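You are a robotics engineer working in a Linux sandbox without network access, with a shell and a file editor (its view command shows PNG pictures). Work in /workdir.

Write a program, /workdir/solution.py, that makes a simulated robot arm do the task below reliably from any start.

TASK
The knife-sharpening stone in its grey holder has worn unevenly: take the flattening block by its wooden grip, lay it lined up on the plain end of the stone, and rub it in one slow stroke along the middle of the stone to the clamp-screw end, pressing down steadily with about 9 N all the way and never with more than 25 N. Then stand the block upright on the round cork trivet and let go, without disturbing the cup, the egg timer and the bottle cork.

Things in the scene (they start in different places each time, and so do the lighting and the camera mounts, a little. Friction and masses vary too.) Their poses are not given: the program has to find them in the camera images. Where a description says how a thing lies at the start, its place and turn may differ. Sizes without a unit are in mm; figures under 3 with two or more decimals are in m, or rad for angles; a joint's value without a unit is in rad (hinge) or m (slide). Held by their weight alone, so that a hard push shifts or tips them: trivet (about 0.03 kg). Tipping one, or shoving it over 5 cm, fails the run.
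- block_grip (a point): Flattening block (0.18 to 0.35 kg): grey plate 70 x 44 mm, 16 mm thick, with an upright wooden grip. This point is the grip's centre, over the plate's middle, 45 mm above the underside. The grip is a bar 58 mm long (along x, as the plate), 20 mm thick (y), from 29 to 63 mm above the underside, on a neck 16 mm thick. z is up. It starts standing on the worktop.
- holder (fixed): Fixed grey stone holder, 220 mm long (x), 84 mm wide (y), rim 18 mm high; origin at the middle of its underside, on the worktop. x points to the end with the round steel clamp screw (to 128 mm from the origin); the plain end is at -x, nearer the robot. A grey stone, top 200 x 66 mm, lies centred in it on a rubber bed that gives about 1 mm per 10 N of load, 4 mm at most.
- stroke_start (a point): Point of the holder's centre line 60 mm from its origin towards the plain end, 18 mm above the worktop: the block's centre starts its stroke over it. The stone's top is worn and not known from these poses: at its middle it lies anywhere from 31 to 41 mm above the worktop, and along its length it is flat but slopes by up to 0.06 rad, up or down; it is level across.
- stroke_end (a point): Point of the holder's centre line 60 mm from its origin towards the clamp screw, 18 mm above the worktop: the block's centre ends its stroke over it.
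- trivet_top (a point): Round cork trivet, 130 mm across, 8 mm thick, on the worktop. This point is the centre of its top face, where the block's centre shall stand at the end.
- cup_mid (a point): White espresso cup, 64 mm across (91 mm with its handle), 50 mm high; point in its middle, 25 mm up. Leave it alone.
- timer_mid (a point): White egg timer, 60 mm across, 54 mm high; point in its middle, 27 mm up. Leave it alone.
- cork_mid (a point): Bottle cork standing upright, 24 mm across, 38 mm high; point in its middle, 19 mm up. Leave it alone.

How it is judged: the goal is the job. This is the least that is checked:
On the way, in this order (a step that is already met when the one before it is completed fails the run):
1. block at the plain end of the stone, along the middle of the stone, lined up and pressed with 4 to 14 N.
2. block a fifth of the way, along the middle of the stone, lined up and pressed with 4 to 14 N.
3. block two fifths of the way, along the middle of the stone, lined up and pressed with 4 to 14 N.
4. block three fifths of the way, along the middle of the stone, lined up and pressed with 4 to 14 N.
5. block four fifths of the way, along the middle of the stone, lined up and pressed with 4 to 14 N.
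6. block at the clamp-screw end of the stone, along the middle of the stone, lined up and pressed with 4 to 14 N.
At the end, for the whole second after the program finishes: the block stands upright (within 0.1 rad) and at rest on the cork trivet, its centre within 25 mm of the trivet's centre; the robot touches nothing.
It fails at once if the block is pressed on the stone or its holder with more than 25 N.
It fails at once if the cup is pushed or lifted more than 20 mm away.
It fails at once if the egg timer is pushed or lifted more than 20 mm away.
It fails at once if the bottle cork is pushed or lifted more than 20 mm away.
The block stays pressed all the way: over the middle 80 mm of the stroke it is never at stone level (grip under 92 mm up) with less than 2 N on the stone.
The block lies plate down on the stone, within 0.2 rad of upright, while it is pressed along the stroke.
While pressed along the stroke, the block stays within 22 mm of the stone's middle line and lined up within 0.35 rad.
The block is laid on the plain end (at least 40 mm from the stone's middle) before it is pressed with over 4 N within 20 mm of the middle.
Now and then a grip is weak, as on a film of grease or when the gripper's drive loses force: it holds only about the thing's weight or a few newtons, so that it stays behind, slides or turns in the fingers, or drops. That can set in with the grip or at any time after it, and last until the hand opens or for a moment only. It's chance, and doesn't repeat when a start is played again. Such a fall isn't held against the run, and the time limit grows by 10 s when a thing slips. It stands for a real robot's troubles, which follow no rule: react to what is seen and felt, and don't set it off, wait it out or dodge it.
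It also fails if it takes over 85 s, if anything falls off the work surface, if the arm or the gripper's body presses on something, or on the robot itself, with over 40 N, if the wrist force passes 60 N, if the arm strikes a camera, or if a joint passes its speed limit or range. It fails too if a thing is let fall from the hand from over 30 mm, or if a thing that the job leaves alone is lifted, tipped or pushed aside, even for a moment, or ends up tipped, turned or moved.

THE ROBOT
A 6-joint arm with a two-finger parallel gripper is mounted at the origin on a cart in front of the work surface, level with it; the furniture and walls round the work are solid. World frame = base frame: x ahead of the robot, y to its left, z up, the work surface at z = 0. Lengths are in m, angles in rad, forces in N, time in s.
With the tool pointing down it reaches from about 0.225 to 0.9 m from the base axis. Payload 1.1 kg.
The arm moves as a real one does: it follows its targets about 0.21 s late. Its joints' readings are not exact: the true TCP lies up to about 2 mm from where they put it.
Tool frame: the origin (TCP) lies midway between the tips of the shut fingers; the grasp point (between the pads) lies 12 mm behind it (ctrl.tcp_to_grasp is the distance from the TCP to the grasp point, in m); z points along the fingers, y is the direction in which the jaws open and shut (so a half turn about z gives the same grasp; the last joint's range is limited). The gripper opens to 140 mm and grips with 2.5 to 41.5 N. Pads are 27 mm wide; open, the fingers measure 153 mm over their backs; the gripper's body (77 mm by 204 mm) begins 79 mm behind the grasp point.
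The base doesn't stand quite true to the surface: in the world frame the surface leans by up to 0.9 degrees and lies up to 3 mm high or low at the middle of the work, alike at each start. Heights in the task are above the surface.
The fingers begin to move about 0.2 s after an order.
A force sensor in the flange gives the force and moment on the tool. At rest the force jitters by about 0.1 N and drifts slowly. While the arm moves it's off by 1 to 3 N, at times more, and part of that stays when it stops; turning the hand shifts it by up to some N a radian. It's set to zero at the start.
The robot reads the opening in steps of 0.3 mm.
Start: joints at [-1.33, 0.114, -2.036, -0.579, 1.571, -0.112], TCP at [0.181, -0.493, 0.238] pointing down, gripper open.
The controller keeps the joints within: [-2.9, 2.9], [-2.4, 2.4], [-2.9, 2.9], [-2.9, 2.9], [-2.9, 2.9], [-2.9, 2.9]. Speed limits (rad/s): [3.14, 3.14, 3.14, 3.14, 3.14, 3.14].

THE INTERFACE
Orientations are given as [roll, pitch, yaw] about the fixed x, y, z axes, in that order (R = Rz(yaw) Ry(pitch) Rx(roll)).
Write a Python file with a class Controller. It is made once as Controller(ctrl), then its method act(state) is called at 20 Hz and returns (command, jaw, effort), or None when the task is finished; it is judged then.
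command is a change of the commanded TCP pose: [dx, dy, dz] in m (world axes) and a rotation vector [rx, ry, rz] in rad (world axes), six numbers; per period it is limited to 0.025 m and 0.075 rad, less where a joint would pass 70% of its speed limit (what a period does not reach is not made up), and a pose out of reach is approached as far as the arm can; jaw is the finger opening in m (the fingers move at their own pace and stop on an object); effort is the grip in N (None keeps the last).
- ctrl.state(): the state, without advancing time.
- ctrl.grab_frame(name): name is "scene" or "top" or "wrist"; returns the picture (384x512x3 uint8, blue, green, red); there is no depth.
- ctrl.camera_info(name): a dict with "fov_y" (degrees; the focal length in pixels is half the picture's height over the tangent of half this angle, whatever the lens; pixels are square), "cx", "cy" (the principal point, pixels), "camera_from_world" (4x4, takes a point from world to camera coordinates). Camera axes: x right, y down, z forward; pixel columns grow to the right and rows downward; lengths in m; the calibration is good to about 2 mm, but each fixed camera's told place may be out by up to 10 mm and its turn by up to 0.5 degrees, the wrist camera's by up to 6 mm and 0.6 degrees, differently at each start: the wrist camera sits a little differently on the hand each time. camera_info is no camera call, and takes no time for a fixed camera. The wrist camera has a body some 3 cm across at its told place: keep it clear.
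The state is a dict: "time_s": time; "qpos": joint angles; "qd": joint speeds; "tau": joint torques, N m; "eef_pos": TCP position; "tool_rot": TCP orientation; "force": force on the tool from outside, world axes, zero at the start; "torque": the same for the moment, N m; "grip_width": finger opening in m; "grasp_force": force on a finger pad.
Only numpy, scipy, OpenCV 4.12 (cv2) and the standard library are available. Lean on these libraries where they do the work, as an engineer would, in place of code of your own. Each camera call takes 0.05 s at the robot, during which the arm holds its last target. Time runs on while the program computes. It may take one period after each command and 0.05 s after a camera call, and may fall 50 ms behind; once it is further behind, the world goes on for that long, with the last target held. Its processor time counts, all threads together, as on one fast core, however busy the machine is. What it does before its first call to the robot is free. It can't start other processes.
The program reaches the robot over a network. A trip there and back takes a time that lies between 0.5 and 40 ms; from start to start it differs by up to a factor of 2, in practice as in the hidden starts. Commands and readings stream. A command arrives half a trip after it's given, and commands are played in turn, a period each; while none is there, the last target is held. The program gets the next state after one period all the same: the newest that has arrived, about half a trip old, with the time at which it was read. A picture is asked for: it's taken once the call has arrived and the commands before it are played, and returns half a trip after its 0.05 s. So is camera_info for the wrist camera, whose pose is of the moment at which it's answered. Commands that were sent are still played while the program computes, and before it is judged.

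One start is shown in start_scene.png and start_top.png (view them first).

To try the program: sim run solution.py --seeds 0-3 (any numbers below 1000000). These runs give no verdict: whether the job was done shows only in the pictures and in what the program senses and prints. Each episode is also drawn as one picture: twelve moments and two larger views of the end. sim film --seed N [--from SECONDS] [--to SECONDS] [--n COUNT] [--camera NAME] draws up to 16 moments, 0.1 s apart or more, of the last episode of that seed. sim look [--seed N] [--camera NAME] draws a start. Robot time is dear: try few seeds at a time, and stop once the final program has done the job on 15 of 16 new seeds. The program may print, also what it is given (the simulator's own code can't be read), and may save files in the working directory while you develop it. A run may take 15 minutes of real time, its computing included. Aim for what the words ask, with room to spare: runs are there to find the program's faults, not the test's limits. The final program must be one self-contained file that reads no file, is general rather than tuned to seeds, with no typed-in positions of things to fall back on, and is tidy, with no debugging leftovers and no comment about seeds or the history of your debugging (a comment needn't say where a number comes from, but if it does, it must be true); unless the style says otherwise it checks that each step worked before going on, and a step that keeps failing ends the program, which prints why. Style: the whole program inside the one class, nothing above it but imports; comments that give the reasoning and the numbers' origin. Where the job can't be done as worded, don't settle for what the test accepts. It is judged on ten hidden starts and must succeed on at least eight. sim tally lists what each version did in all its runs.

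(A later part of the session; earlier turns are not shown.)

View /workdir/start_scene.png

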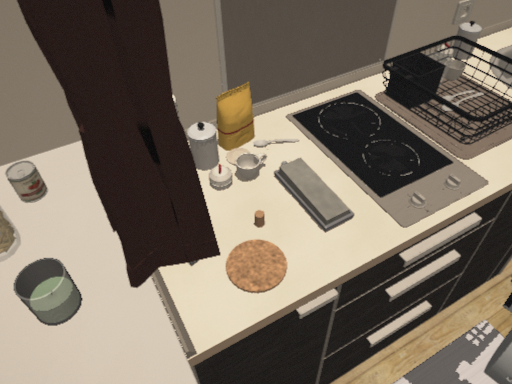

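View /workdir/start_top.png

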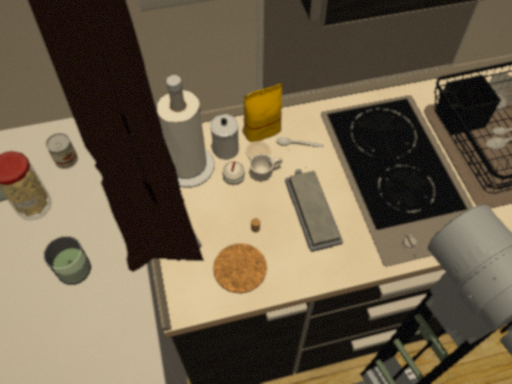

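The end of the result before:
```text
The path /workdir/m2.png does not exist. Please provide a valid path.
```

```bash
cd /workdir; python3 - <<'E'
import pickle,cv2,numpy as np
V=[pickle.load(open(f'd/v{k}.pk','rb'))[0] for k in range(4)]
def crop(k,j,x,y,w,h,s): return cv2.resize(V[k][j][2][y:y+h,x:x+w],None,fx=s,fy=s,interpolation=cv2.INTER_CUBIC)
r1=np.hstack([crop(0,0,140,0,250,140,4),crop(2,0,130,0,250,140,4)])
r2=np.hstack([crop(0,2,140,230,250,140,4),crop(1,1,250,90,250,140,4)])
r3=np.hstack([crop(0,2,100,60,100,80,5),crop(1,1,60,50,100,80,5),crop(3,1,170,150,100,80,5),crop(3,0,220,170,100,80,5)])
cv2.imwrite('m.png',np.clip(np.vstack([r1,r2,r3])*1.3,0,255))
def ch(im):
    L=np.log(cv2.GaussianBlur(im.astype(np.float32),(0,0),.8)+8); c=L[...,2]-L[...,1]; b=L[...,2]-L[...,0]
    c-=np.median(c[100:280,130:380]); b-=np.median(b[100:280,130:380])
    return np.clip(np.dstack([b*0+.5,.2+b*.8,.2+c*1.6])*255,0,255)
cv2.imwrite('m2.png',np.hstack([np.vstack([ch(v[2]) for v in w]) for w in V]))
print(pickle.load(open('d/v0.pk','rb'))[1],V[0][0][1],V[1][0][1])
E
```

View /workdir/m.png

View /workdir/m2.png

```text
[[ 6.24288843e-04  9.99999018e-01  1.25504884e-03 -1.53215434e-02]
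 [-9.68860623e-01  9.15606190e-04 -2.47605037e-01  2.63802024e-02]
 [-2.47605942e-01 -1.06139034e-03  9.68860243e-01  1.84992780e-01]
 [ 0.00000000e+00  0.00000000e+00  0.00000000e+00  1.00000000e+00]] {'fov_y': 55.95750377753552, 'cx': 252.05299567965724, 'cy': 189.2968872244506, 'camera_from_world': array([[-0.99102538, -0.06988418, -0.11395127,  0.55123055],
       [-0.11904209,  0.84917807,  0.5145149 , -0.00976751],
       [ 0.06080847,  0.52346232, -0.84987618,  0.41560987],
       [ 0.        ,  0.        ,  0.        ,  1.        ]])} {'fov_y': 55.95750377753552, 'cx': 252.05299567965724, 'cy': 189.2968872244506, 'camera_from_world': array([[-0.99102538, -0.06988422, -0.11395129,  0.55123094],
       [-0.11904216,  0.84917793,  0.51451512, -0.00976845],
       [ 0.06080843,  0.52346255, -0.84987604,  0.41560945],
       [ 0.        ,  0.        ,  0.        ,  1.        ]])}
[ WARN:0@0.139] global loadsave.cpp:1063 imwrite_ Unsupported depth image for selected encoder is fallbacked to CV_8U.
```

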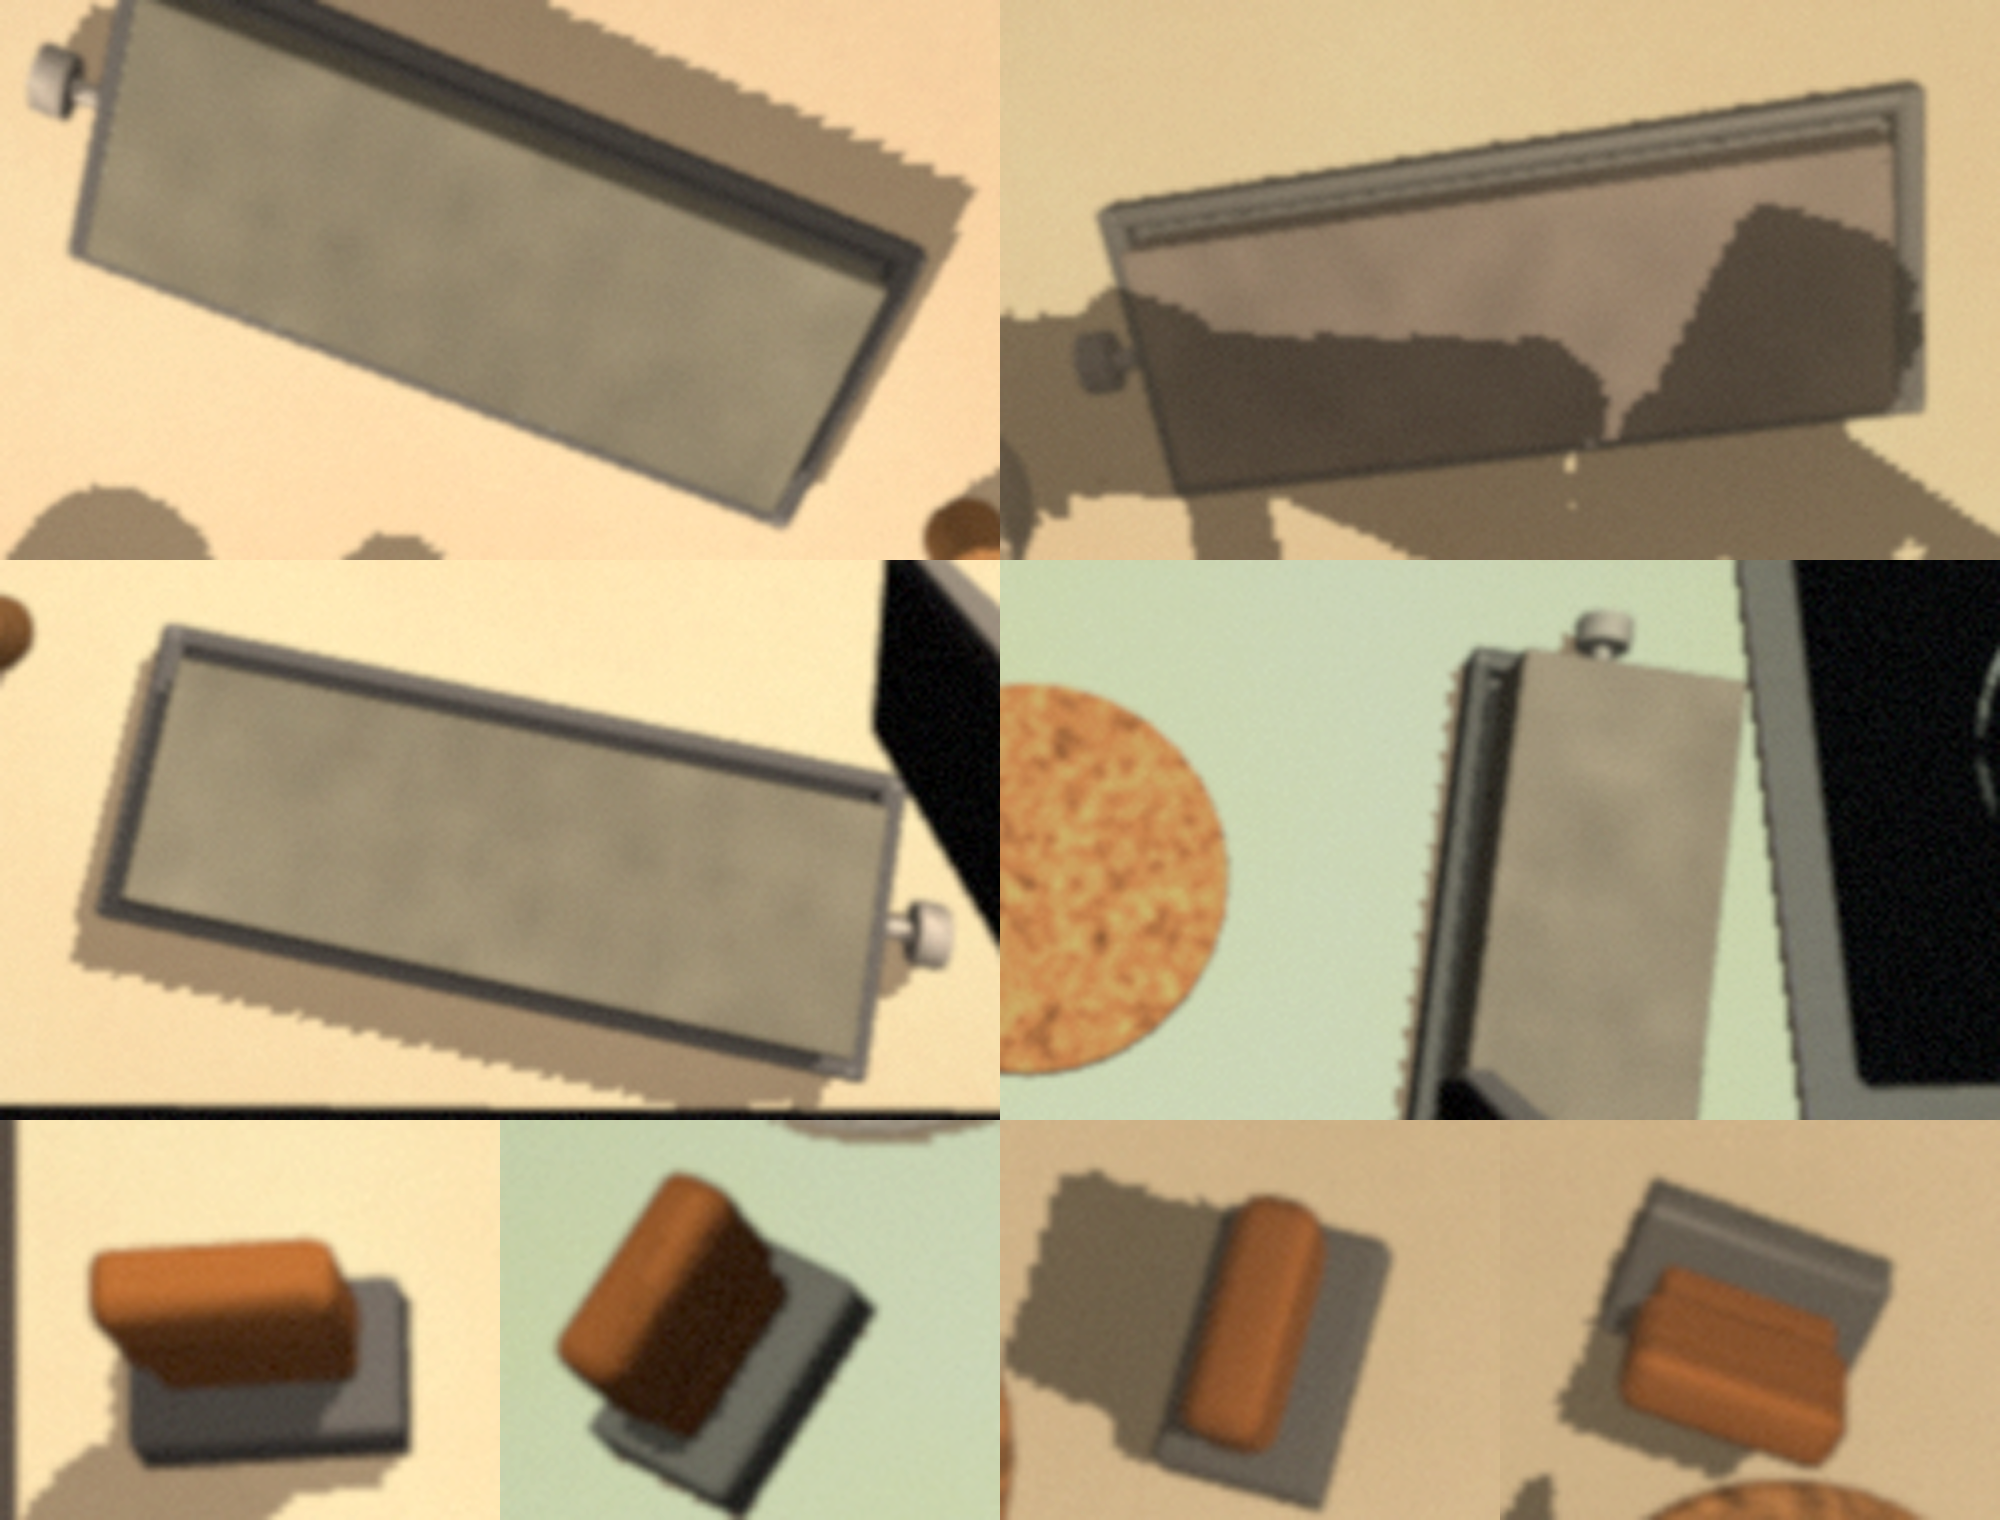

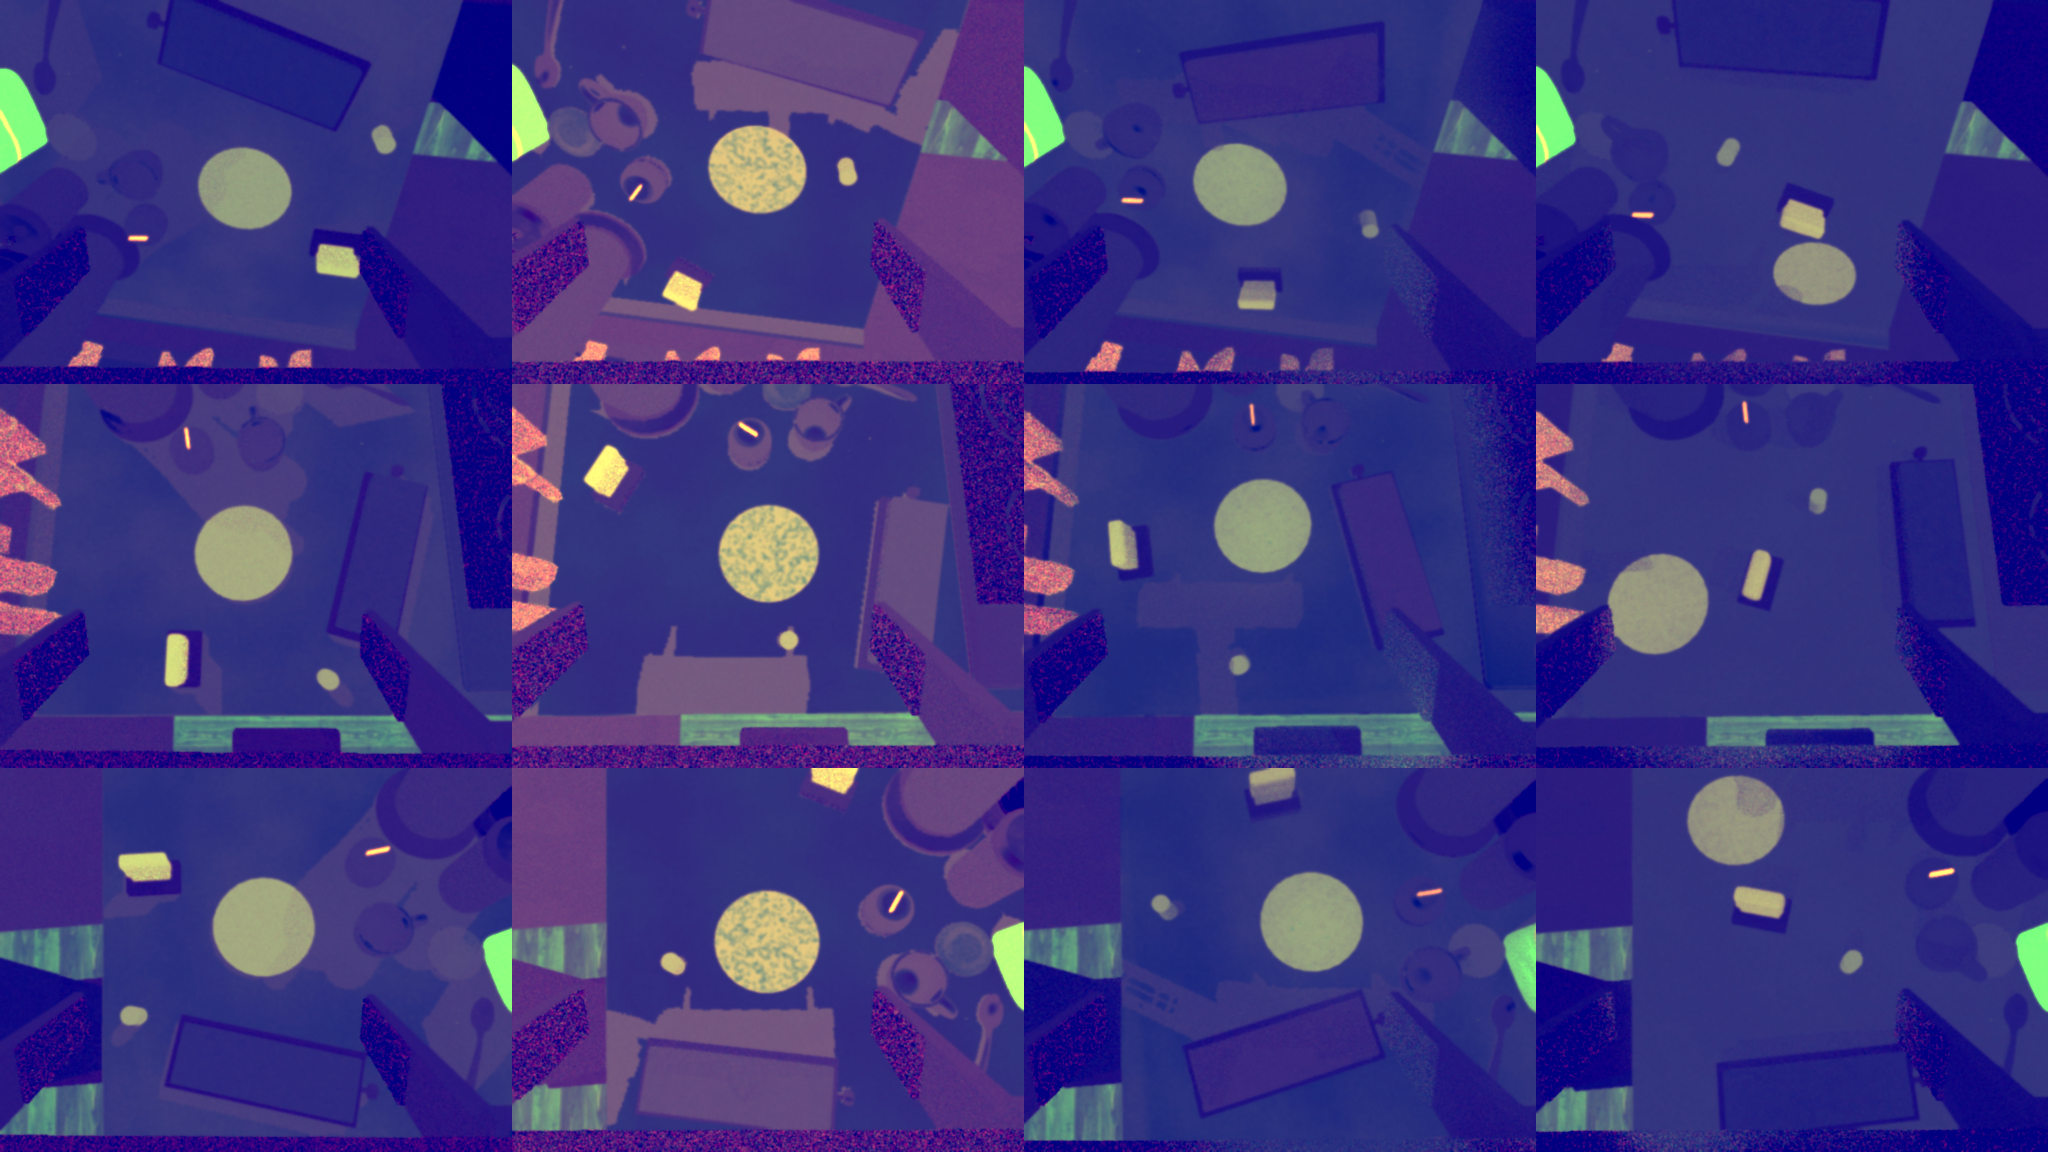

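```bash
cd /workdir; python3 - <<'E'
s=open('probe.py').read()
s=s[:s.index("    def run(s):")]+'''    def creep(s,d,n):
        f0=np.array(s.st['force']); F=[]
        for k in range(n):
            s.p=s.p+d; yield np.r_[d,0,0,0],.14,None
            F.append(s.st['force']-f0)
            if np.linalg.norm(F[-1])>6: print('contact',s.st['eef_pos'],F[-5:]); return
        print('free to',s.st['eef_pos'],np.mean(F,0),np.std(F,0))
    def run(s):
        D=lambda y,t=0:Ro.from_euler('z',y)*Ro.from_euler('y',t)*Ro.from_euler('x',np.pi)
        yield from s.move((.52,.11,.15),D(0))
        yield from s.creep(np.array([0,.0008,0]),170)
        yield from s.move((.55,.15,.15),D(0))
        yield from s.move((.61,.21,.12),D(-1.57))
        yield from s.creep(np.array([.0005,0,0]),120)
        yield from s.move((.55,.15,.15),D(-1.57))
'''
open('probe4.py','w').write(s)
E
sim run probe4.py --seeds 12
```

```text
seed 12: ran (23.52 s)
  peaks (forces smoothed over 0.04 s; joint_speed as a share of its limit): {'wrist_N': 11.04, 'joint_speed': 0.29}
  printed:
    free to [0.52017403 0.24156917 0.15074496] [ 0.39148639 -0.60990101  0.32518965] [0.28922495 0.31172649 0.30451425]
    contact [0.64262308 0.2092877  0.12063073] [array([0.58273564, 0.17570424, 0.36228338]), array([0.21984145, 0.18922986, 0.16645753]), array([-0.08858154,  0.34385215,  0.26663162]), array([-0.13482558,  1.09234057,  0.3545419 ]), array([-7.65113189, -0.5063851 ,  2.87809802])]
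seed 12 drawn, picture: /workdir/pics/film_9_12.png
1 run
```

```bash
cd /workdir; cat > head.py <<'E'
import itertools
from types import SimpleNamespace

import cv2
import numpy as np
from scipy.optimize import least_squares
from scipy.spatial.transform import Rotation


class Controller:
E
cat > vision.py <<'E'
    # ------------------------------------------------------------------ geometry

    @staticmethod
    def pose(xyz=(0, 0, 0), rpy=(0, 0, 0)):
        T = np.eye(4)
        T[:3, :3] = Rotation.from_euler("xyz", rpy).as_matrix()
        T[:3, 3] = xyz
        return T

    @staticmethod
    def apply(T, points):
        return points @ T[:3, :3].T + T[:3, 3]

    @staticmethod
    def yaw_of(T):
        return np.arctan2(T[1, 0], T[0, 0])

    @staticmethod
    def box(length, width, low, high):
        return np.array(list(itertools.product(
            (-length / 2, length / 2), (-width / 2, width / 2), (low, high))))

    def build_model(self):
        """The things as convex solids, and the unknowns that place them."""
        turn = np.linspace(0, 2 * np.pi, 48, endpoint=False)
        disc = np.array([(0.065 * np.cos(a), 0.065 * np.sin(a), z)
                         for a in turn for z in (0, self.TRIVET_TOP)])
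        # The bar's edges are rounded, by about 6 mm in the pictures: a smaller box plus a ball.
        ball = np.array([d for d in itertools.product((-1, 0, 1), repeat=3) if any(d)], float)
        ball *= 0.006 / np.linalg.norm(ball, axis=1, keepdims=True)
        bar = (self.box(0.046, 0.008, 0.035, 0.057)[:, None] + ball).reshape(-1, 3)
        # name: (frame, corners, cue that is higher inside the outline, solids that hide it)
        self.solids = {
            "trivet": ("trivet", disc, "wood", ()),
            "holder": ("holder", self.box(0.220, 0.084, 0, 0.018), "dark", ("stone",)),
            "stone": ("stone", self.box(0.200, 0.066, 0, 0)[::2], "dark", ()),
            "bar": ("block", bar, "wood", ("neck",)),
            "neck": ("block", self.box(0.046, 0.016, 0.016, 0.030), "wood", ()),
            "plate": ("block", self.box(0.070, 0.044, 0, 0.016), "dark", ("bar", "neck")),
        }
        # name: (expected value, spread). Spreads are about half the limits the task gives;
        # a spread of 1 leaves the value free.
        self.prior = {
            "mount": (np.zeros(6), [0.003] * 3 + [0.005] * 3),  # error of the wrist camera's pose
            "table": (np.zeros(3), [0.002, 0.008, 0.008]),      # height, roll, pitch
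            "fringe": (np.zeros(2), [0.5, 0.5]),                # px by which blur grows an outline
            "trivet": (np.zeros(2), [1, 1]),                    # x, y
            "holder": (np.zeros(3), [1, 1, 1]),                 # x, y, yaw
            "stone": (np.array([0.036, 0]), [0.005, 0.05]),     # height, rise along x
            "block": (np.zeros(6), [1, 1, 2e-4, 2e-3, 2e-3, 1]),  # xyz, rpy: it starts standing
        }
        self.est = {name: mean.copy() for name, (mean, _) in self.prior.items()}

    def frame(self, name, est=None):
        """World pose of a thing. Its unknowns are measured from the (leaning) worktop."""
        est = est or self.est
        value = est[name]
        if name == "table":
            T = self.pose(rpy=(value[1], value[2], 0))
            middle = np.append(self.WORK.mean(axis=1), 0)
            T[:3, 3] = middle - T[:3, :3] @ middle + (0, 0, value[0])
            return T
        if name == "stone":
            return self.frame("holder", est) @ self.pose((0, 0, value[0]), (0, -value[1], 0))
        if name == "block":
            local = self.pose(value[:3], value[3:])
        else:
            local = self.pose((*value[:2], 0), (0, 0, value[2] if name == "holder" else 0))
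        return self.frame("table", est) @ local

    # -------------------------------------------------------------------- vision

    def make_view(self, image, info, tool, opening):
        """A picture as two cues that are ratios, so that lighting and shadows matter little."""
        focal = image.shape[0] / 2 / np.tan(np.radians(info["fov_y"]) / 2)
        K = np.array([[focal, 0, info["cx"]], [0, focal, info["cy"]], [0, 0, 1]])
        soft = cv2.GaussianBlur(image.astype(np.float32), (0, 0), 0.7) + 10
        blue, green, red = cv2.split(np.log(soft))
        wood = red - (green + blue) / 2
        cues = {"wood": wood - np.median(wood[40:300:4, 100:400:4]),
                "dark": -np.log(soft.mean(axis=2))}
        # The fingers hide part of the picture, and the gripper's body its lowest rows.
        clear = np.zeros(image.shape[:2], np.float32)
        clear[4:-34, 4:-4] = 1
        for side in (-1, 1):
            finger = np.array([(x, side * (opening / 2 + y), z) for x in (-0.016, 0.016)
                               for y, z in ((-0.003, 0.003), (0.010, 0.003),
                                            (-0.003, -0.09), (0.025, -0.09))])
            hull = cv2.convexHull(self.project(K @ self.mount[:3], finger).astype(np.int32))
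            cv2.fillConvexPoly(clear, hull, 0)
        return SimpleNamespace(K=K, tool=tool, told=self.mount @ np.linalg.inv(tool),
                               cues=cues, clear=clear)

    def camera(self, view, est=None):
        error = (est or self.est)["mount"]
        return view.K @ (self.pose(error[:3], error[3:]) @ view.told)[:3]

    def project(self, P, points):
        p = self.apply(P, points)
        return p[:, :2] / p[:, 2:]

    @staticmethod
    def sample(image, px):
        px = px.astype(np.float32)
        return cv2.remap(image, px[..., 0], px[..., 1], cv2.INTER_LINEAR)

    def outline(self, view, name, est=None):
        """Points along a solid's visible outline: on the solid, in the picture, and the normals
        there, which point towards the lower value of the solid's cue."""
        frame, corners, _, hiders = self.solids[name]
        camera = self.camera(view, est)

        def polygon(solid):
            other, points = self.solids[solid][:2]
            return self.project(camera @ self.frame(other, est), points).astype(np.float32)

        def depth_in(solid, px):
            hull = cv2.convexHull(polygon(solid))
            return np.array([cv2.pointPolygonTest(hull, p, True) for p in px.tolist()])

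        flat = polygon(name)
        ring = cv2.convexHull(flat, returnPoints=False).ravel()
        ring = np.append(ring, ring[0])
        sides = np.diff(flat[ring], axis=0)
        lengths = np.linalg.norm(sides, axis=1)
        along = np.append(0, np.cumsum(lengths))
        stops = (np.arange(self.EDGE_POINTS) + 0.5) * along[-1] / self.EDGE_POINTS
        side = np.searchsorted(along, stops) - 1
        points = np.column_stack([np.interp(stops, along, c) for c in corners[ring].T])
        px = self.project(camera @ self.frame(frame, est), points)
        normals = sides[side][:, ::-1] * (1, -1) / lengths[side, None]
        keep = self.sample(view.clear, px[None])[0] > 0.99
        for hider in hiders:
            keep &= depth_in(hider, px) < -1.5
        if name == "stone":
            # Its top is darker than the worktop, but lighter than its own sides and the holder.
            depth = depth_in("holder", px)
            normals[depth > 0] *= -1
            keep &= (depth < 0) | (depth > 2)
        return points[keep], px[keep], normals[keep]

    def contrast(self, view, name, px, normals):
        cue = view.cues[self.solids[name][2]]
        return self.sample(cue, px - 1.2 * normals) - self.sample(cue, px + 1.2 * normals)

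    def match(self, views, names, est=None, shifts=np.zeros((1, 3))):
        """How much of the solids' outlines shows in the pictures (0 to 1), for each world shift."""
        total, count = np.zeros(len(shifts)), 0
        for view, name in itertools.product(views, names):
            points, px, normals = self.outline(view, name, est)
            if len(px):
                middle = self.apply(self.frame(self.solids[name][0], est), points.mean(axis=0))
                camera = self.camera(view, est)
                moved = self.project(camera, middle + shifts) - self.project(camera, middle[None])
                step = self.contrast(view, name, px + moved[:, None], normals)
                total += np.clip(step / self.FULL_EDGE, -0.5, 1).sum(axis=1)
                count += len(px)
        return total / max(count, self.EDGE_POINTS / 2)

    def fit(self, views, names, unknowns, ranges, prior=None):
        """Adjust the unknowns until the outlines lie on the pictures' edges. Each round looks for
        the edges within the given range (px) of where the last round put them."""
        prior = {**self.prior, **(prior or {})}
        mean, spread = (np.concatenate([prior[u][i] for u in unknowns]) for i in (0, 1))
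        cuts = np.cumsum([len(self.est[u]) for u in unknowns])[:-1]
        frames = {self.solids[name][0] for name in names}

        def unpack(x):
            return {**self.est, **dict(zip(unknowns, np.split(x, cuts)))}

        for reach in ranges:
            offsets = np.arange(-reach, reach + 0.1, 0.25)
            edges = []
            for (i, view), name in itertools.product(enumerate(views), names):
                points, px, normals = self.outline(view, name)
                if not len(px):
                    continue
                step = self.contrast(view, name, px + offsets[:, None, None] * normals, normals)
                best = np.argmax(step * (1 - 0.3 * (offsets[:, None] / reach) ** 2), axis=0)
                good = (step.max(axis=0) > self.FULL_EDGE / 3) & (np.abs(offsets[best]) < reach)
                target = (px * normals).sum(axis=1) + offsets[best]
                edges.append((i, name, points[good], normals[good], target[good]))

            def residuals(x):
                est = unpack(x)
                cameras = [self.camera(view, est) for view in views]
                placed = {frame: self.frame(frame, est) for frame in frames}
                out = [(x - mean) / spread]
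                for i, name, points, normals, target in edges:
                    frame, _, cue, _ = self.solids[name]
                    px = self.project(cameras[i] @ placed[frame], points)
                    miss = (px * normals).sum(axis=1) + est["fringe"][int(cue == "dark")] - target
                    # Cauchy loss on the edges alone: a shadow's edge must not pull the fit.
                    out.append(np.sign(miss) * np.sqrt(np.log1p((3 * miss / reach) ** 2)) * reach / 3)
                return np.concatenate(out)

            start = np.concatenate([self.est[u] for u in unknowns])
            self.est = unpack(least_squares(residuals, start, x_scale="jac", max_nfev=5).x)

    def plan_map(self, views, layers, height):
        """Pictures' layers projected on a level plane over the work area, averaged."""
        origin = self.WORK[:, 0] - self.MAP_MARGIN
        size = np.round((np.ptp(self.WORK, axis=1) + 2 * self.MAP_MARGIN) / self.CELL).astype(int)
        plane = np.array([[self.CELL, 0, origin[0]], [0, self.CELL, origin[1]],
                          [0, 0, height], [0, 0, 1]])
        total, weight = 0, 0
        for view, layer in zip(views, layers):
            H = self.camera(view) @ self.frame("table") @ plane
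            warped, seen = (cv2.warpPerspective(a, H, tuple(size), flags=cv2.INTER_LINEAR
                                                | cv2.WARP_INVERSE_MAP) for a in (layer, view.clear))
            total, weight = total + warped * seen, weight + seen
        return total / np.maximum(weight, 1)

    def peak(self, score):
        """Highest value of a map within the work area, and its place."""
        margin = round(self.MAP_MARGIN / self.CELL)
        _, value, _, cell = cv2.minMaxLoc(score[margin:-margin, margin:-margin])
        return value, self.WORK[:, 0] + np.array(cell) * self.CELL

    def blob_score(self, wood, radius, ring):
        """Wood within the radius less wood in a ring around it."""
        n = int((radius + ring) / self.CELL)
        r = np.hypot(*np.mgrid[-n:n + 1, -n:n + 1]) * self.CELL
        inside, around = r <= radius, (r > radius) & (r <= radius + ring)
        return cv2.filter2D(wood, -1, inside / inside.sum() - around / around.sum())

    @staticmethod
    def wood_layer(view):
        # Cork and wood read 0.4 or more in the pictures, tinted shadows under 0.2.
        return np.clip((view.cues["wood"] - 0.15) / 0.2, 0, 1)

    def best_pose(self, views, names, thing, guesses, span):
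        """Try each guess of a thing's unknowns, shifted about within the span; keep the best."""
        steps = np.arange(-span, span + 1e-6, 0.0015)
        shifts = np.array(list(itertools.product(steps, steps, [0])))
        best = (-np.inf, None)
        for guess in guesses:
            value = np.array(guess, float)
            score = self.match(views, names, {**self.est, thing: value}, shifts)
            value[:2] += shifts[score.argmax(), :2]
            best = max(best, (score.max(), value), key=lambda pair: pair[0])
        self.est[thing] = best[1]
        return best[0]

    def find_trivet(self, views):
        wood = self.plan_map(views, map(self.wood_layer, views), self.TRIVET_TOP / 2)
        self.est["trivet"] = self.peak(self.blob_score(wood, 0.065, 0.015))[1]
        # Its round, lone outline can't be mistaken, so it gives the first camera calibration.
        self.fit(views, ["trivet"], ["trivet", "mount"], (12, 4))

    def find_holder(self, views):
        """The rectangle whose four sides are all darker within. The screw is at the far end."""
        darks = [self.plan_map([v], [v.cues["dark"]], 0.016) for v in views]
        seen = [cv2.erode((d != 0).astype(np.float32), np.ones((5, 5))) for d in darks]
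        gradients = [[cv2.Sobel(d, -1, *axis) / 4 * s for axis in ((1, 0), (0, 1))]
                     for d, s in zip(darks, seen)]
        count = np.maximum(sum(seen), 1)
        size = count.shape[::-1]
        best = (-np.inf, None, None)
        for yaw in np.arange(-np.pi / 2, np.pi / 2, 0.06):
            score = 0
            for quarter, (distance, length) in enumerate([(0.110, 0.084), (0.042, 0.220)] * 2):
                nx, ny = np.cos(yaw + quarter * np.pi / 2), np.sin(yaw + quarter * np.pi / 2)
                edge = sum(cv2.dilate(np.clip(-(gx * nx + gy * ny), 0, self.FULL_EDGE),
                                      np.ones((3, 3))) for gx, gy in gradients) / count
                side = 0
                for t in np.linspace(-0.42, 0.42, 8) * length:
                    shift = np.array([nx * distance - ny * t, ny * distance + nx * t]) / self.CELL
                    side = side + cv2.warpAffine(edge, np.c_[np.eye(2), -shift], size,
                                                 flags=cv2.INTER_NEAREST)
                score = score + np.sqrt(side)
            best = max(best, (*self.peak(score), yaw), key=lambda found: found[0])
        _, place, yaw = best
        self.best_pose(views, ["holder"], "holder",
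                       [(*place, yaw + d) for d in np.arange(-0.06, 0.061, 0.015)], 0.009)
        self.fit(views, ["holder", "trivet"], ["holder", "trivet", "mount", "table"], (4,))
        self.best_pose(views, ["stone"], "stone", itertools.product(
            np.arange(0.031, 0.042, 0.0025), np.arange(-0.06, 0.061, 0.02)), 0)

    def support(self, place):
        """World pose of the surface that a block would stand on at this place on the worktop."""
        point = self.apply(self.frame("table"), np.append(place, 0))
        along, across, _ = self.apply(np.linalg.inv(self.frame("holder")), point)
        if "holder" in self.found and abs(along) < 0.1 and abs(across) < 0.033:
            return self.est["stone"][0] + along * self.est["stone"][1]
        return self.TRIVET_TOP * (np.linalg.norm(place - self.est["trivet"]) < 0.065)

    def find_block(self, views):
        """Try the block's outline on the strongest patches of wood that are not the trivet."""
        layers = []
        for view in views:
            layer = self.wood_layer(view)
            rim = self.project(self.camera(view) @ self.frame("trivet"), self.solids["trivet"][1])
            cv2.fillConvexPoly(layer, cv2.convexHull(rim.astype(np.int32)), 0)
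            layers.append(layer)
        score = self.blob_score(self.plan_map(views, layers, 0.045), 0.024, 0.025)
        best = (-np.inf, None)
        for _ in range(2):
            place = self.peak(score)[1]
            cell = (place - self.WORK[:, 0] + self.MAP_MARGIN) / self.CELL
            cv2.circle(score, np.round(cell).astype(int), int(0.04 / self.CELL), 0, -1)
            guesses = [(*place, 0, 0, 0, yaw) for yaw in np.arange(0, np.pi, np.pi / 16)]
            quality = self.best_pose(views, ["bar", "plate"], "block", guesses, 0.012)
            best = max(best, (quality, self.est["block"]), key=lambda pair: pair[0])
        self.est["block"] = best[1]
        self.fit(views, ["bar", "plate"], ["block"], (4,))

    def fit_scene(self, views):
        self.fit(views, ["trivet", "holder", "stone", "bar", "plate"], list(self.prior), (3, 2))
        return {thing: self.match(views, names)[0] for thing, names in
                (("trivet", ["trivet"]), ("holder", ["holder"]), ("block", ["bar", "plate"]))}

E
cat > consts0.py <<'E'
    WORK = np.array([[0.37, 0.75], [-0.19, 0.31]])
    CELL = 0.003; MAP_MARGIN=0.12; EDGE_POINTS=48; FULL_EDGE=0.3; TRIVET_TOP=0.008
E
cat head.py consts0.py vision.py > vt.py
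cat > off.py <<'E'
import sys,pickle,time,glob,cv2,numpy as np
cv2.setNumThreads(1)
from vt import Controller as C
np.set_printoptions(precision=4,suppress=True,linewidth=200)
def draw(c,v,im,names,s=2):
    o=cv2.resize(im,None,fx=s,fy=s,interpolation=cv2.INTER_CUBIC)
    for n,col in zip(names,[(255,0,0),(0,0,255),(0,255,0),(255,255,0),(255,0,255)]):
        for p in c.outline(v,n)[1]: cv2.circle(o,tuple(np.round((p+.5)*s-.5).astype(int)),1,col,-1)
    return o
rows=[]
for f in sys.argv[1:]:
    V,M=pickle.load(open(f,'rb'))
    c=C();c.mount=M;c.build_model()
    t=[time.process_time()]
    vs=[c.make_view(im,i,np.linalg.inv(np.array(i['camera_from_world']))@M,.14) for _,i,im,st in V]
    for fn in (c.find_trivet,c.find_holder,c.find_block,c.fit_scene): q=fn(vs); t.append(time.process_time())
    print(f,np.diff(t),{k:round(float(x),2) for k,x in q.items()},c.match(vs,['stone'])); print('  ',*[f'{k}{v}' for k,v in c.est.items()])
    rows.append(np.hstack([draw(c,v,x[2],['trivet','holder','stone','bar','plate']) for v,x in zip(vs,V)]))
cv2.imwrite('m.png',np.vstack(rows[:3]))
E
OMP_NUM_THREADS=1 OPENBLAS_NUM_THREADS=1 python3 off.py d/v*.pk
```

View /workdir/m.png

```text
d/v0.pk [0.0483 0.4392 0.1373 0.1367] {'trivet': 0.76, 'holder': 0.97, 'block': 0.99} [0.7478]
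   mount[-0.0004  0.0037  0.0075 -0.0025  0.0077 -0.0006] table[-0.0003 -0.0158 -0.0059] fringe[-0.5364 -0.2415] trivet[0.5646 0.0845] holder[ 0.5536 -0.0892 -0.2731] stone[0.0348 0.0145] block[ 0.4272  0.158  -0.      0.0001 -0.0002 -0.016 ]
d/v1.pk [0.0436 0.4084 0.1265 0.1284] {'trivet': 0.98, 'holder': 0.98, 'block': 0.96} [0.6712]
   mount[-0.0023 -0.0007 -0.0004 -0.0014 -0.0021 -0.0043] table[-0.0003 -0.0109 -0.0054] fringe[-0.5486 -0.1148] trivet[0.558  0.0602] holder[ 0.513  -0.1068 -0.186 ] stone[0.0377 0.0248] block[ 0.6575  0.2643 -0.     -0.0005 -0.0001  2.64  ]
d/v2.pk [0.0421 0.4312 0.1327 0.1339] {'trivet': 0.7, 'holder': 0.96, 'block': 0.85} [0.4399]
   mount[ 0.0002  0.0029  0.0025  0.0011 -0.0032 -0.0015] table[-0.0005 -0.0094 -0.0026] fringe[-0.6456 -0.1243] trivet[0.5993 0.086 ] holder[ 0.5518 -0.0701  0.2276] stone[0.0356 0.0042] block[ 0.5617  0.2547 -0.      0.0003 -0.0001  0.1663]
d/v3.pk [0.0411 0.4405 0.1398 0.1329] {'trivet': 0.69, 'holder': 0.98, 'block': 0.95} [0.6906]
   mount[-0.0007  0.0003  0.0025 -0.005  -0.0031 -0.0013] table[-0.0006 -0.014  -0.0064] fringe[-0.4263 -0.0622] trivet[0.4962 0.236 ] holder[ 0.5727 -0.1153  0.0274] stone[ 0.0318 -0.0234] block[ 0.5235  0.1026 -0.      0.0004  0.0004  2.8747]
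```

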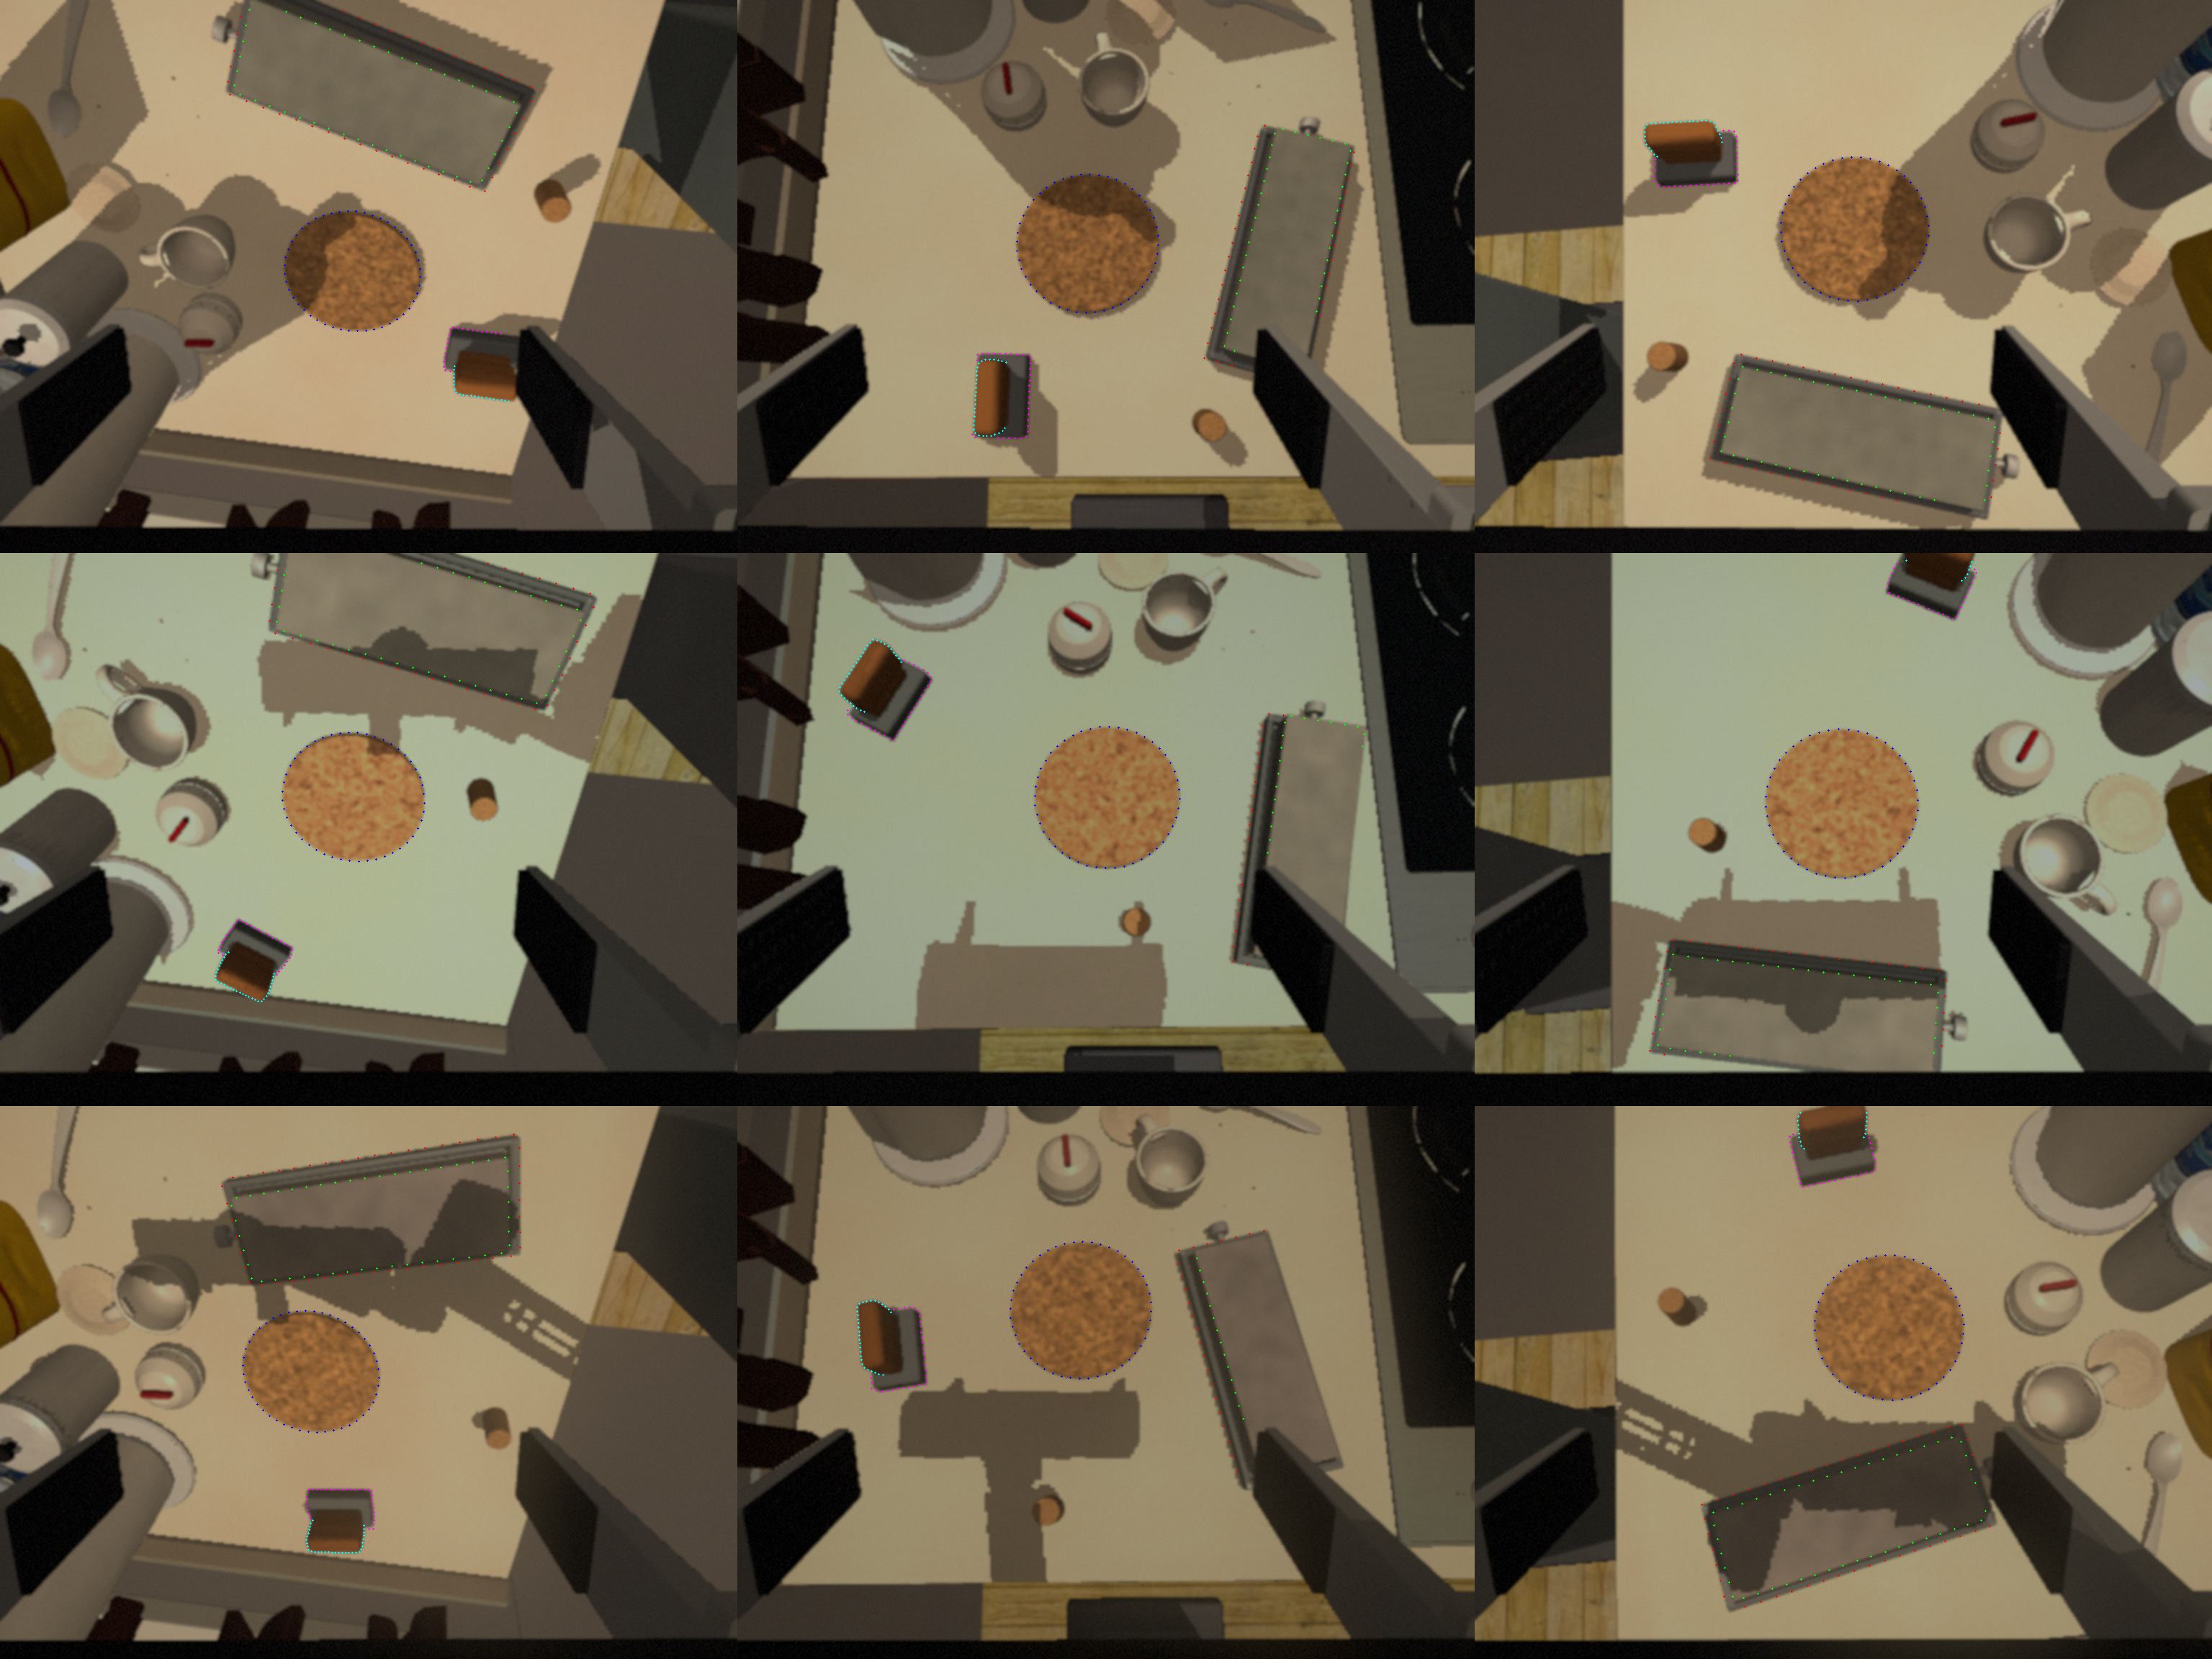

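```bash
cd /workdir; cat > motion0.py <<'E'
    def __init__(self, ctrl):
        self.ctrl = ctrl
        self.state = ctrl.state()
        self.target = self.tool()
        self.info = ctrl.camera_info("wrist")
        self.mount = np.array(self.info["camera_from_world"]) @ self.target
        self.jaw, self.effort = 0.14, 41.5
        self.build_model()
        self.job = self.run()
        self.log=[];self.pics=[];self.tag=''

    def act(self, state):
        self.state = state
        self.log.append((self.tag,state,self.target))
        r=next(self.job,None)
        if r is None:
            import pickle,glob
            pickle.dump((self.log,self.pics,self.mount,self.info,self.est0),open('d/r%d.pk'%len(glob.glob('d/r*.pk')),'wb'))
        return r

    def tool(self):
        return self.pose(self.state["eef_pos"], self.state["tool_rot"])

    def step(self, target=None):
        target = self.target if target is None else target
        turn = Rotation.from_matrix(target[:3, :3] @ self.target[:3, :3].T).as_rotvec()
        command = np.append(target[:3, 3] - self.target[:3, 3], turn)
        self.target = target
        yield command, self.jaw, self.effort

    def wait(self, seconds):
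        F=[]
        for _ in range(round(seconds / .05)):
            yield from self.step()
            F.append(self.state['force'])
        return np.mean(F[len(F)//2:],axis=0)

    def move(self, goal, speed=.3, rate=1.2):
        start = self.target
        shift = goal[:3, 3] - start[:3, 3]
        turn = Rotation.from_matrix(goal[:3, :3] @ start[:3, :3].T).as_rotvec()
        n = int(1.5 * max(np.linalg.norm(shift) / speed, np.linalg.norm(turn) / rate, 0.3) / .05)
        for u in np.arange(1, n + 1) / n:
            u = u * u * (3 - 2 * u)
            T = self.pose(start[:3, 3] + u * shift)
            T[:3, :3] = Rotation.from_rotvec(u * turn).as_matrix() @ start[:3, :3]
            yield from self.step(T)

    def look(self):
        yield from self.wait(.5)
        image = self.ctrl.grab_frame("wrist")
        yield from self.step()
        self.pics.append((self.tag,image,self.tool(),self.state['grip_width']))
        return self.make_view(image, self.info, self.tool(), self.state["grip_width"])

    def run(self):
        np.set_printoptions(precision=4,suppress=True,linewidth=200)
        views=[]
        for eye,at,yaw in [((.52,-.22,.42),(.55,.045,0),-1.5),((.45,.09,.46),(.54,.06,0),0),((.54,-.04,.45),(.55,.07,0),1.3)]:
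            z=np.array(at)-eye;z/=np.linalg.norm(z);x=np.cross(z,[np.cos(yaw),np.sin(yaw),0]);x/=np.linalg.norm(x)
            C=np.eye(4);C[:3]=np.c_[x,np.cross(z,x),z,eye]
            self.tag='survey'
            yield from self.move(C@self.mount,.35,1.3)
            views.append((yield from self.look()))
        self.find_trivet(views);self.find_holder(views);self.find_block(views);print(self.fit_scene(views),self.est)
        b=self.est['block'];b[5]=(b[5]+np.pi/2)%np.pi-np.pi/2
        G=self.pose((0,0,.027),(np.pi,-.22,0))
        up=lambda T,h:self.pose((0,0,h))@T
        self.jaw=.07;self.tag='pre'
        yield from self.move(up(self.frame('block')@G,.09))
        views.append((yield from self.look()))
        print(self.fit_scene(views),self.est);self.est0=dict(self.est)
        print('err',(self.tool()-self.target)[:3,3]); self.target=self.tool()
        self.tag='down'
        yield from self.move(self.frame('block')@G,.1)
        yield from self.look()
        self.jaw=0;self.tag='close'
        f0=yield from self.wait(1.2)
        yield from self.look()
        self.tag='lift'
        yield from self.move(up(self.target,.07),.1)
        yield from self.look()
        S=self.frame('stone'); on=lambda s,h:S@self.pose((s,0,h))@G
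        self.tag='carry'
        yield from self.move(on(-.06,.04),.2)
        yield from self.move(on(-.06,.006),.08)
        yield from self.look()
        self.tag='tare'
        f0=yield from self.wait(.5)
        h=.006;s=-.06;self.tag='land';n=0
        F=lambda:(self.state['force']-f0)@S[:3,2]
        while n<30:
            h-=np.clip(.00025*(9-F()),-.003,.003)*.05
            n+=F()>7
            yield from self.step(on(s,h))
        print('h0',h);self.tag='stroke'
        while s<.06:
            s+=.01*.05
            h-=np.clip(.00025*(9-F()),-.003,.003)*.05
            yield from self.step(on(s,h))
        print('h1',h)
        self.tag='end'
        yield from self.look()
        yield from self.move(on(s,.006),.02)
        print('after',(yield from self.wait(1))-f0)
        self.tag='carry2'
        yield from self.move(on(s,.04),.1)
        T=self.frame('trivet')@self.pose((0,0,.008))@G
        yield from self.move(up(T,.065),.2)
        yield from self.move(up(T,.006),.08)
        yield from self.look()
        f0=yield from self.wait(.3);self.tag='place'
        while F()<3:
            yield from self.step(up(self.target,-.00015))
        print('placed',(self.tool()-T)[:3,3])
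        self.jaw=.07;self.tag='open'
        yield from self.look()
        yield from self.wait(.3)
        yield from self.move(up(T,.09),.1)
        yield from self.look()

E
cat head.py consts0.py motion0.py vision.py > dev0.py; sim run dev0.py --seeds 12; cat > show.py <<'E'
import pickle,sys,numpy as np,cv2
np.set_printoptions(precision=2,suppress=True,linewidth=200)
log,pics,M,info,est=pickle.load(open(sys.argv[1],'rb'))
tags=sys.argv[3].split(',')
for tag,st,T in log[::int(sys.argv[2])]:
    if tag in tags or tags==['all']: print(tag,'%.2f'%st['time_s'],st['eef_pos']*1000,(st['eef_pos']-T[:3,3])*1000,st['force'],st['torque'],'%.1f %.1f'%(st['grip_width']*1000,st['grasp_force']))
im=[cv2.putText(p[1].copy(),p[0],(5,20),0,.7,(0,255,0),2) for p in pics][-20:]
im+=[im[0]*0]*(-len(im)%4)
cv2.imwrite('m.png',np.vstack([np.hstack(im[i:i+4]) for i in range(0,len(im),4)]))
E
python3 show.py d/r0.pk 3 close,lift,tare,land,stroke,end,place,open
```

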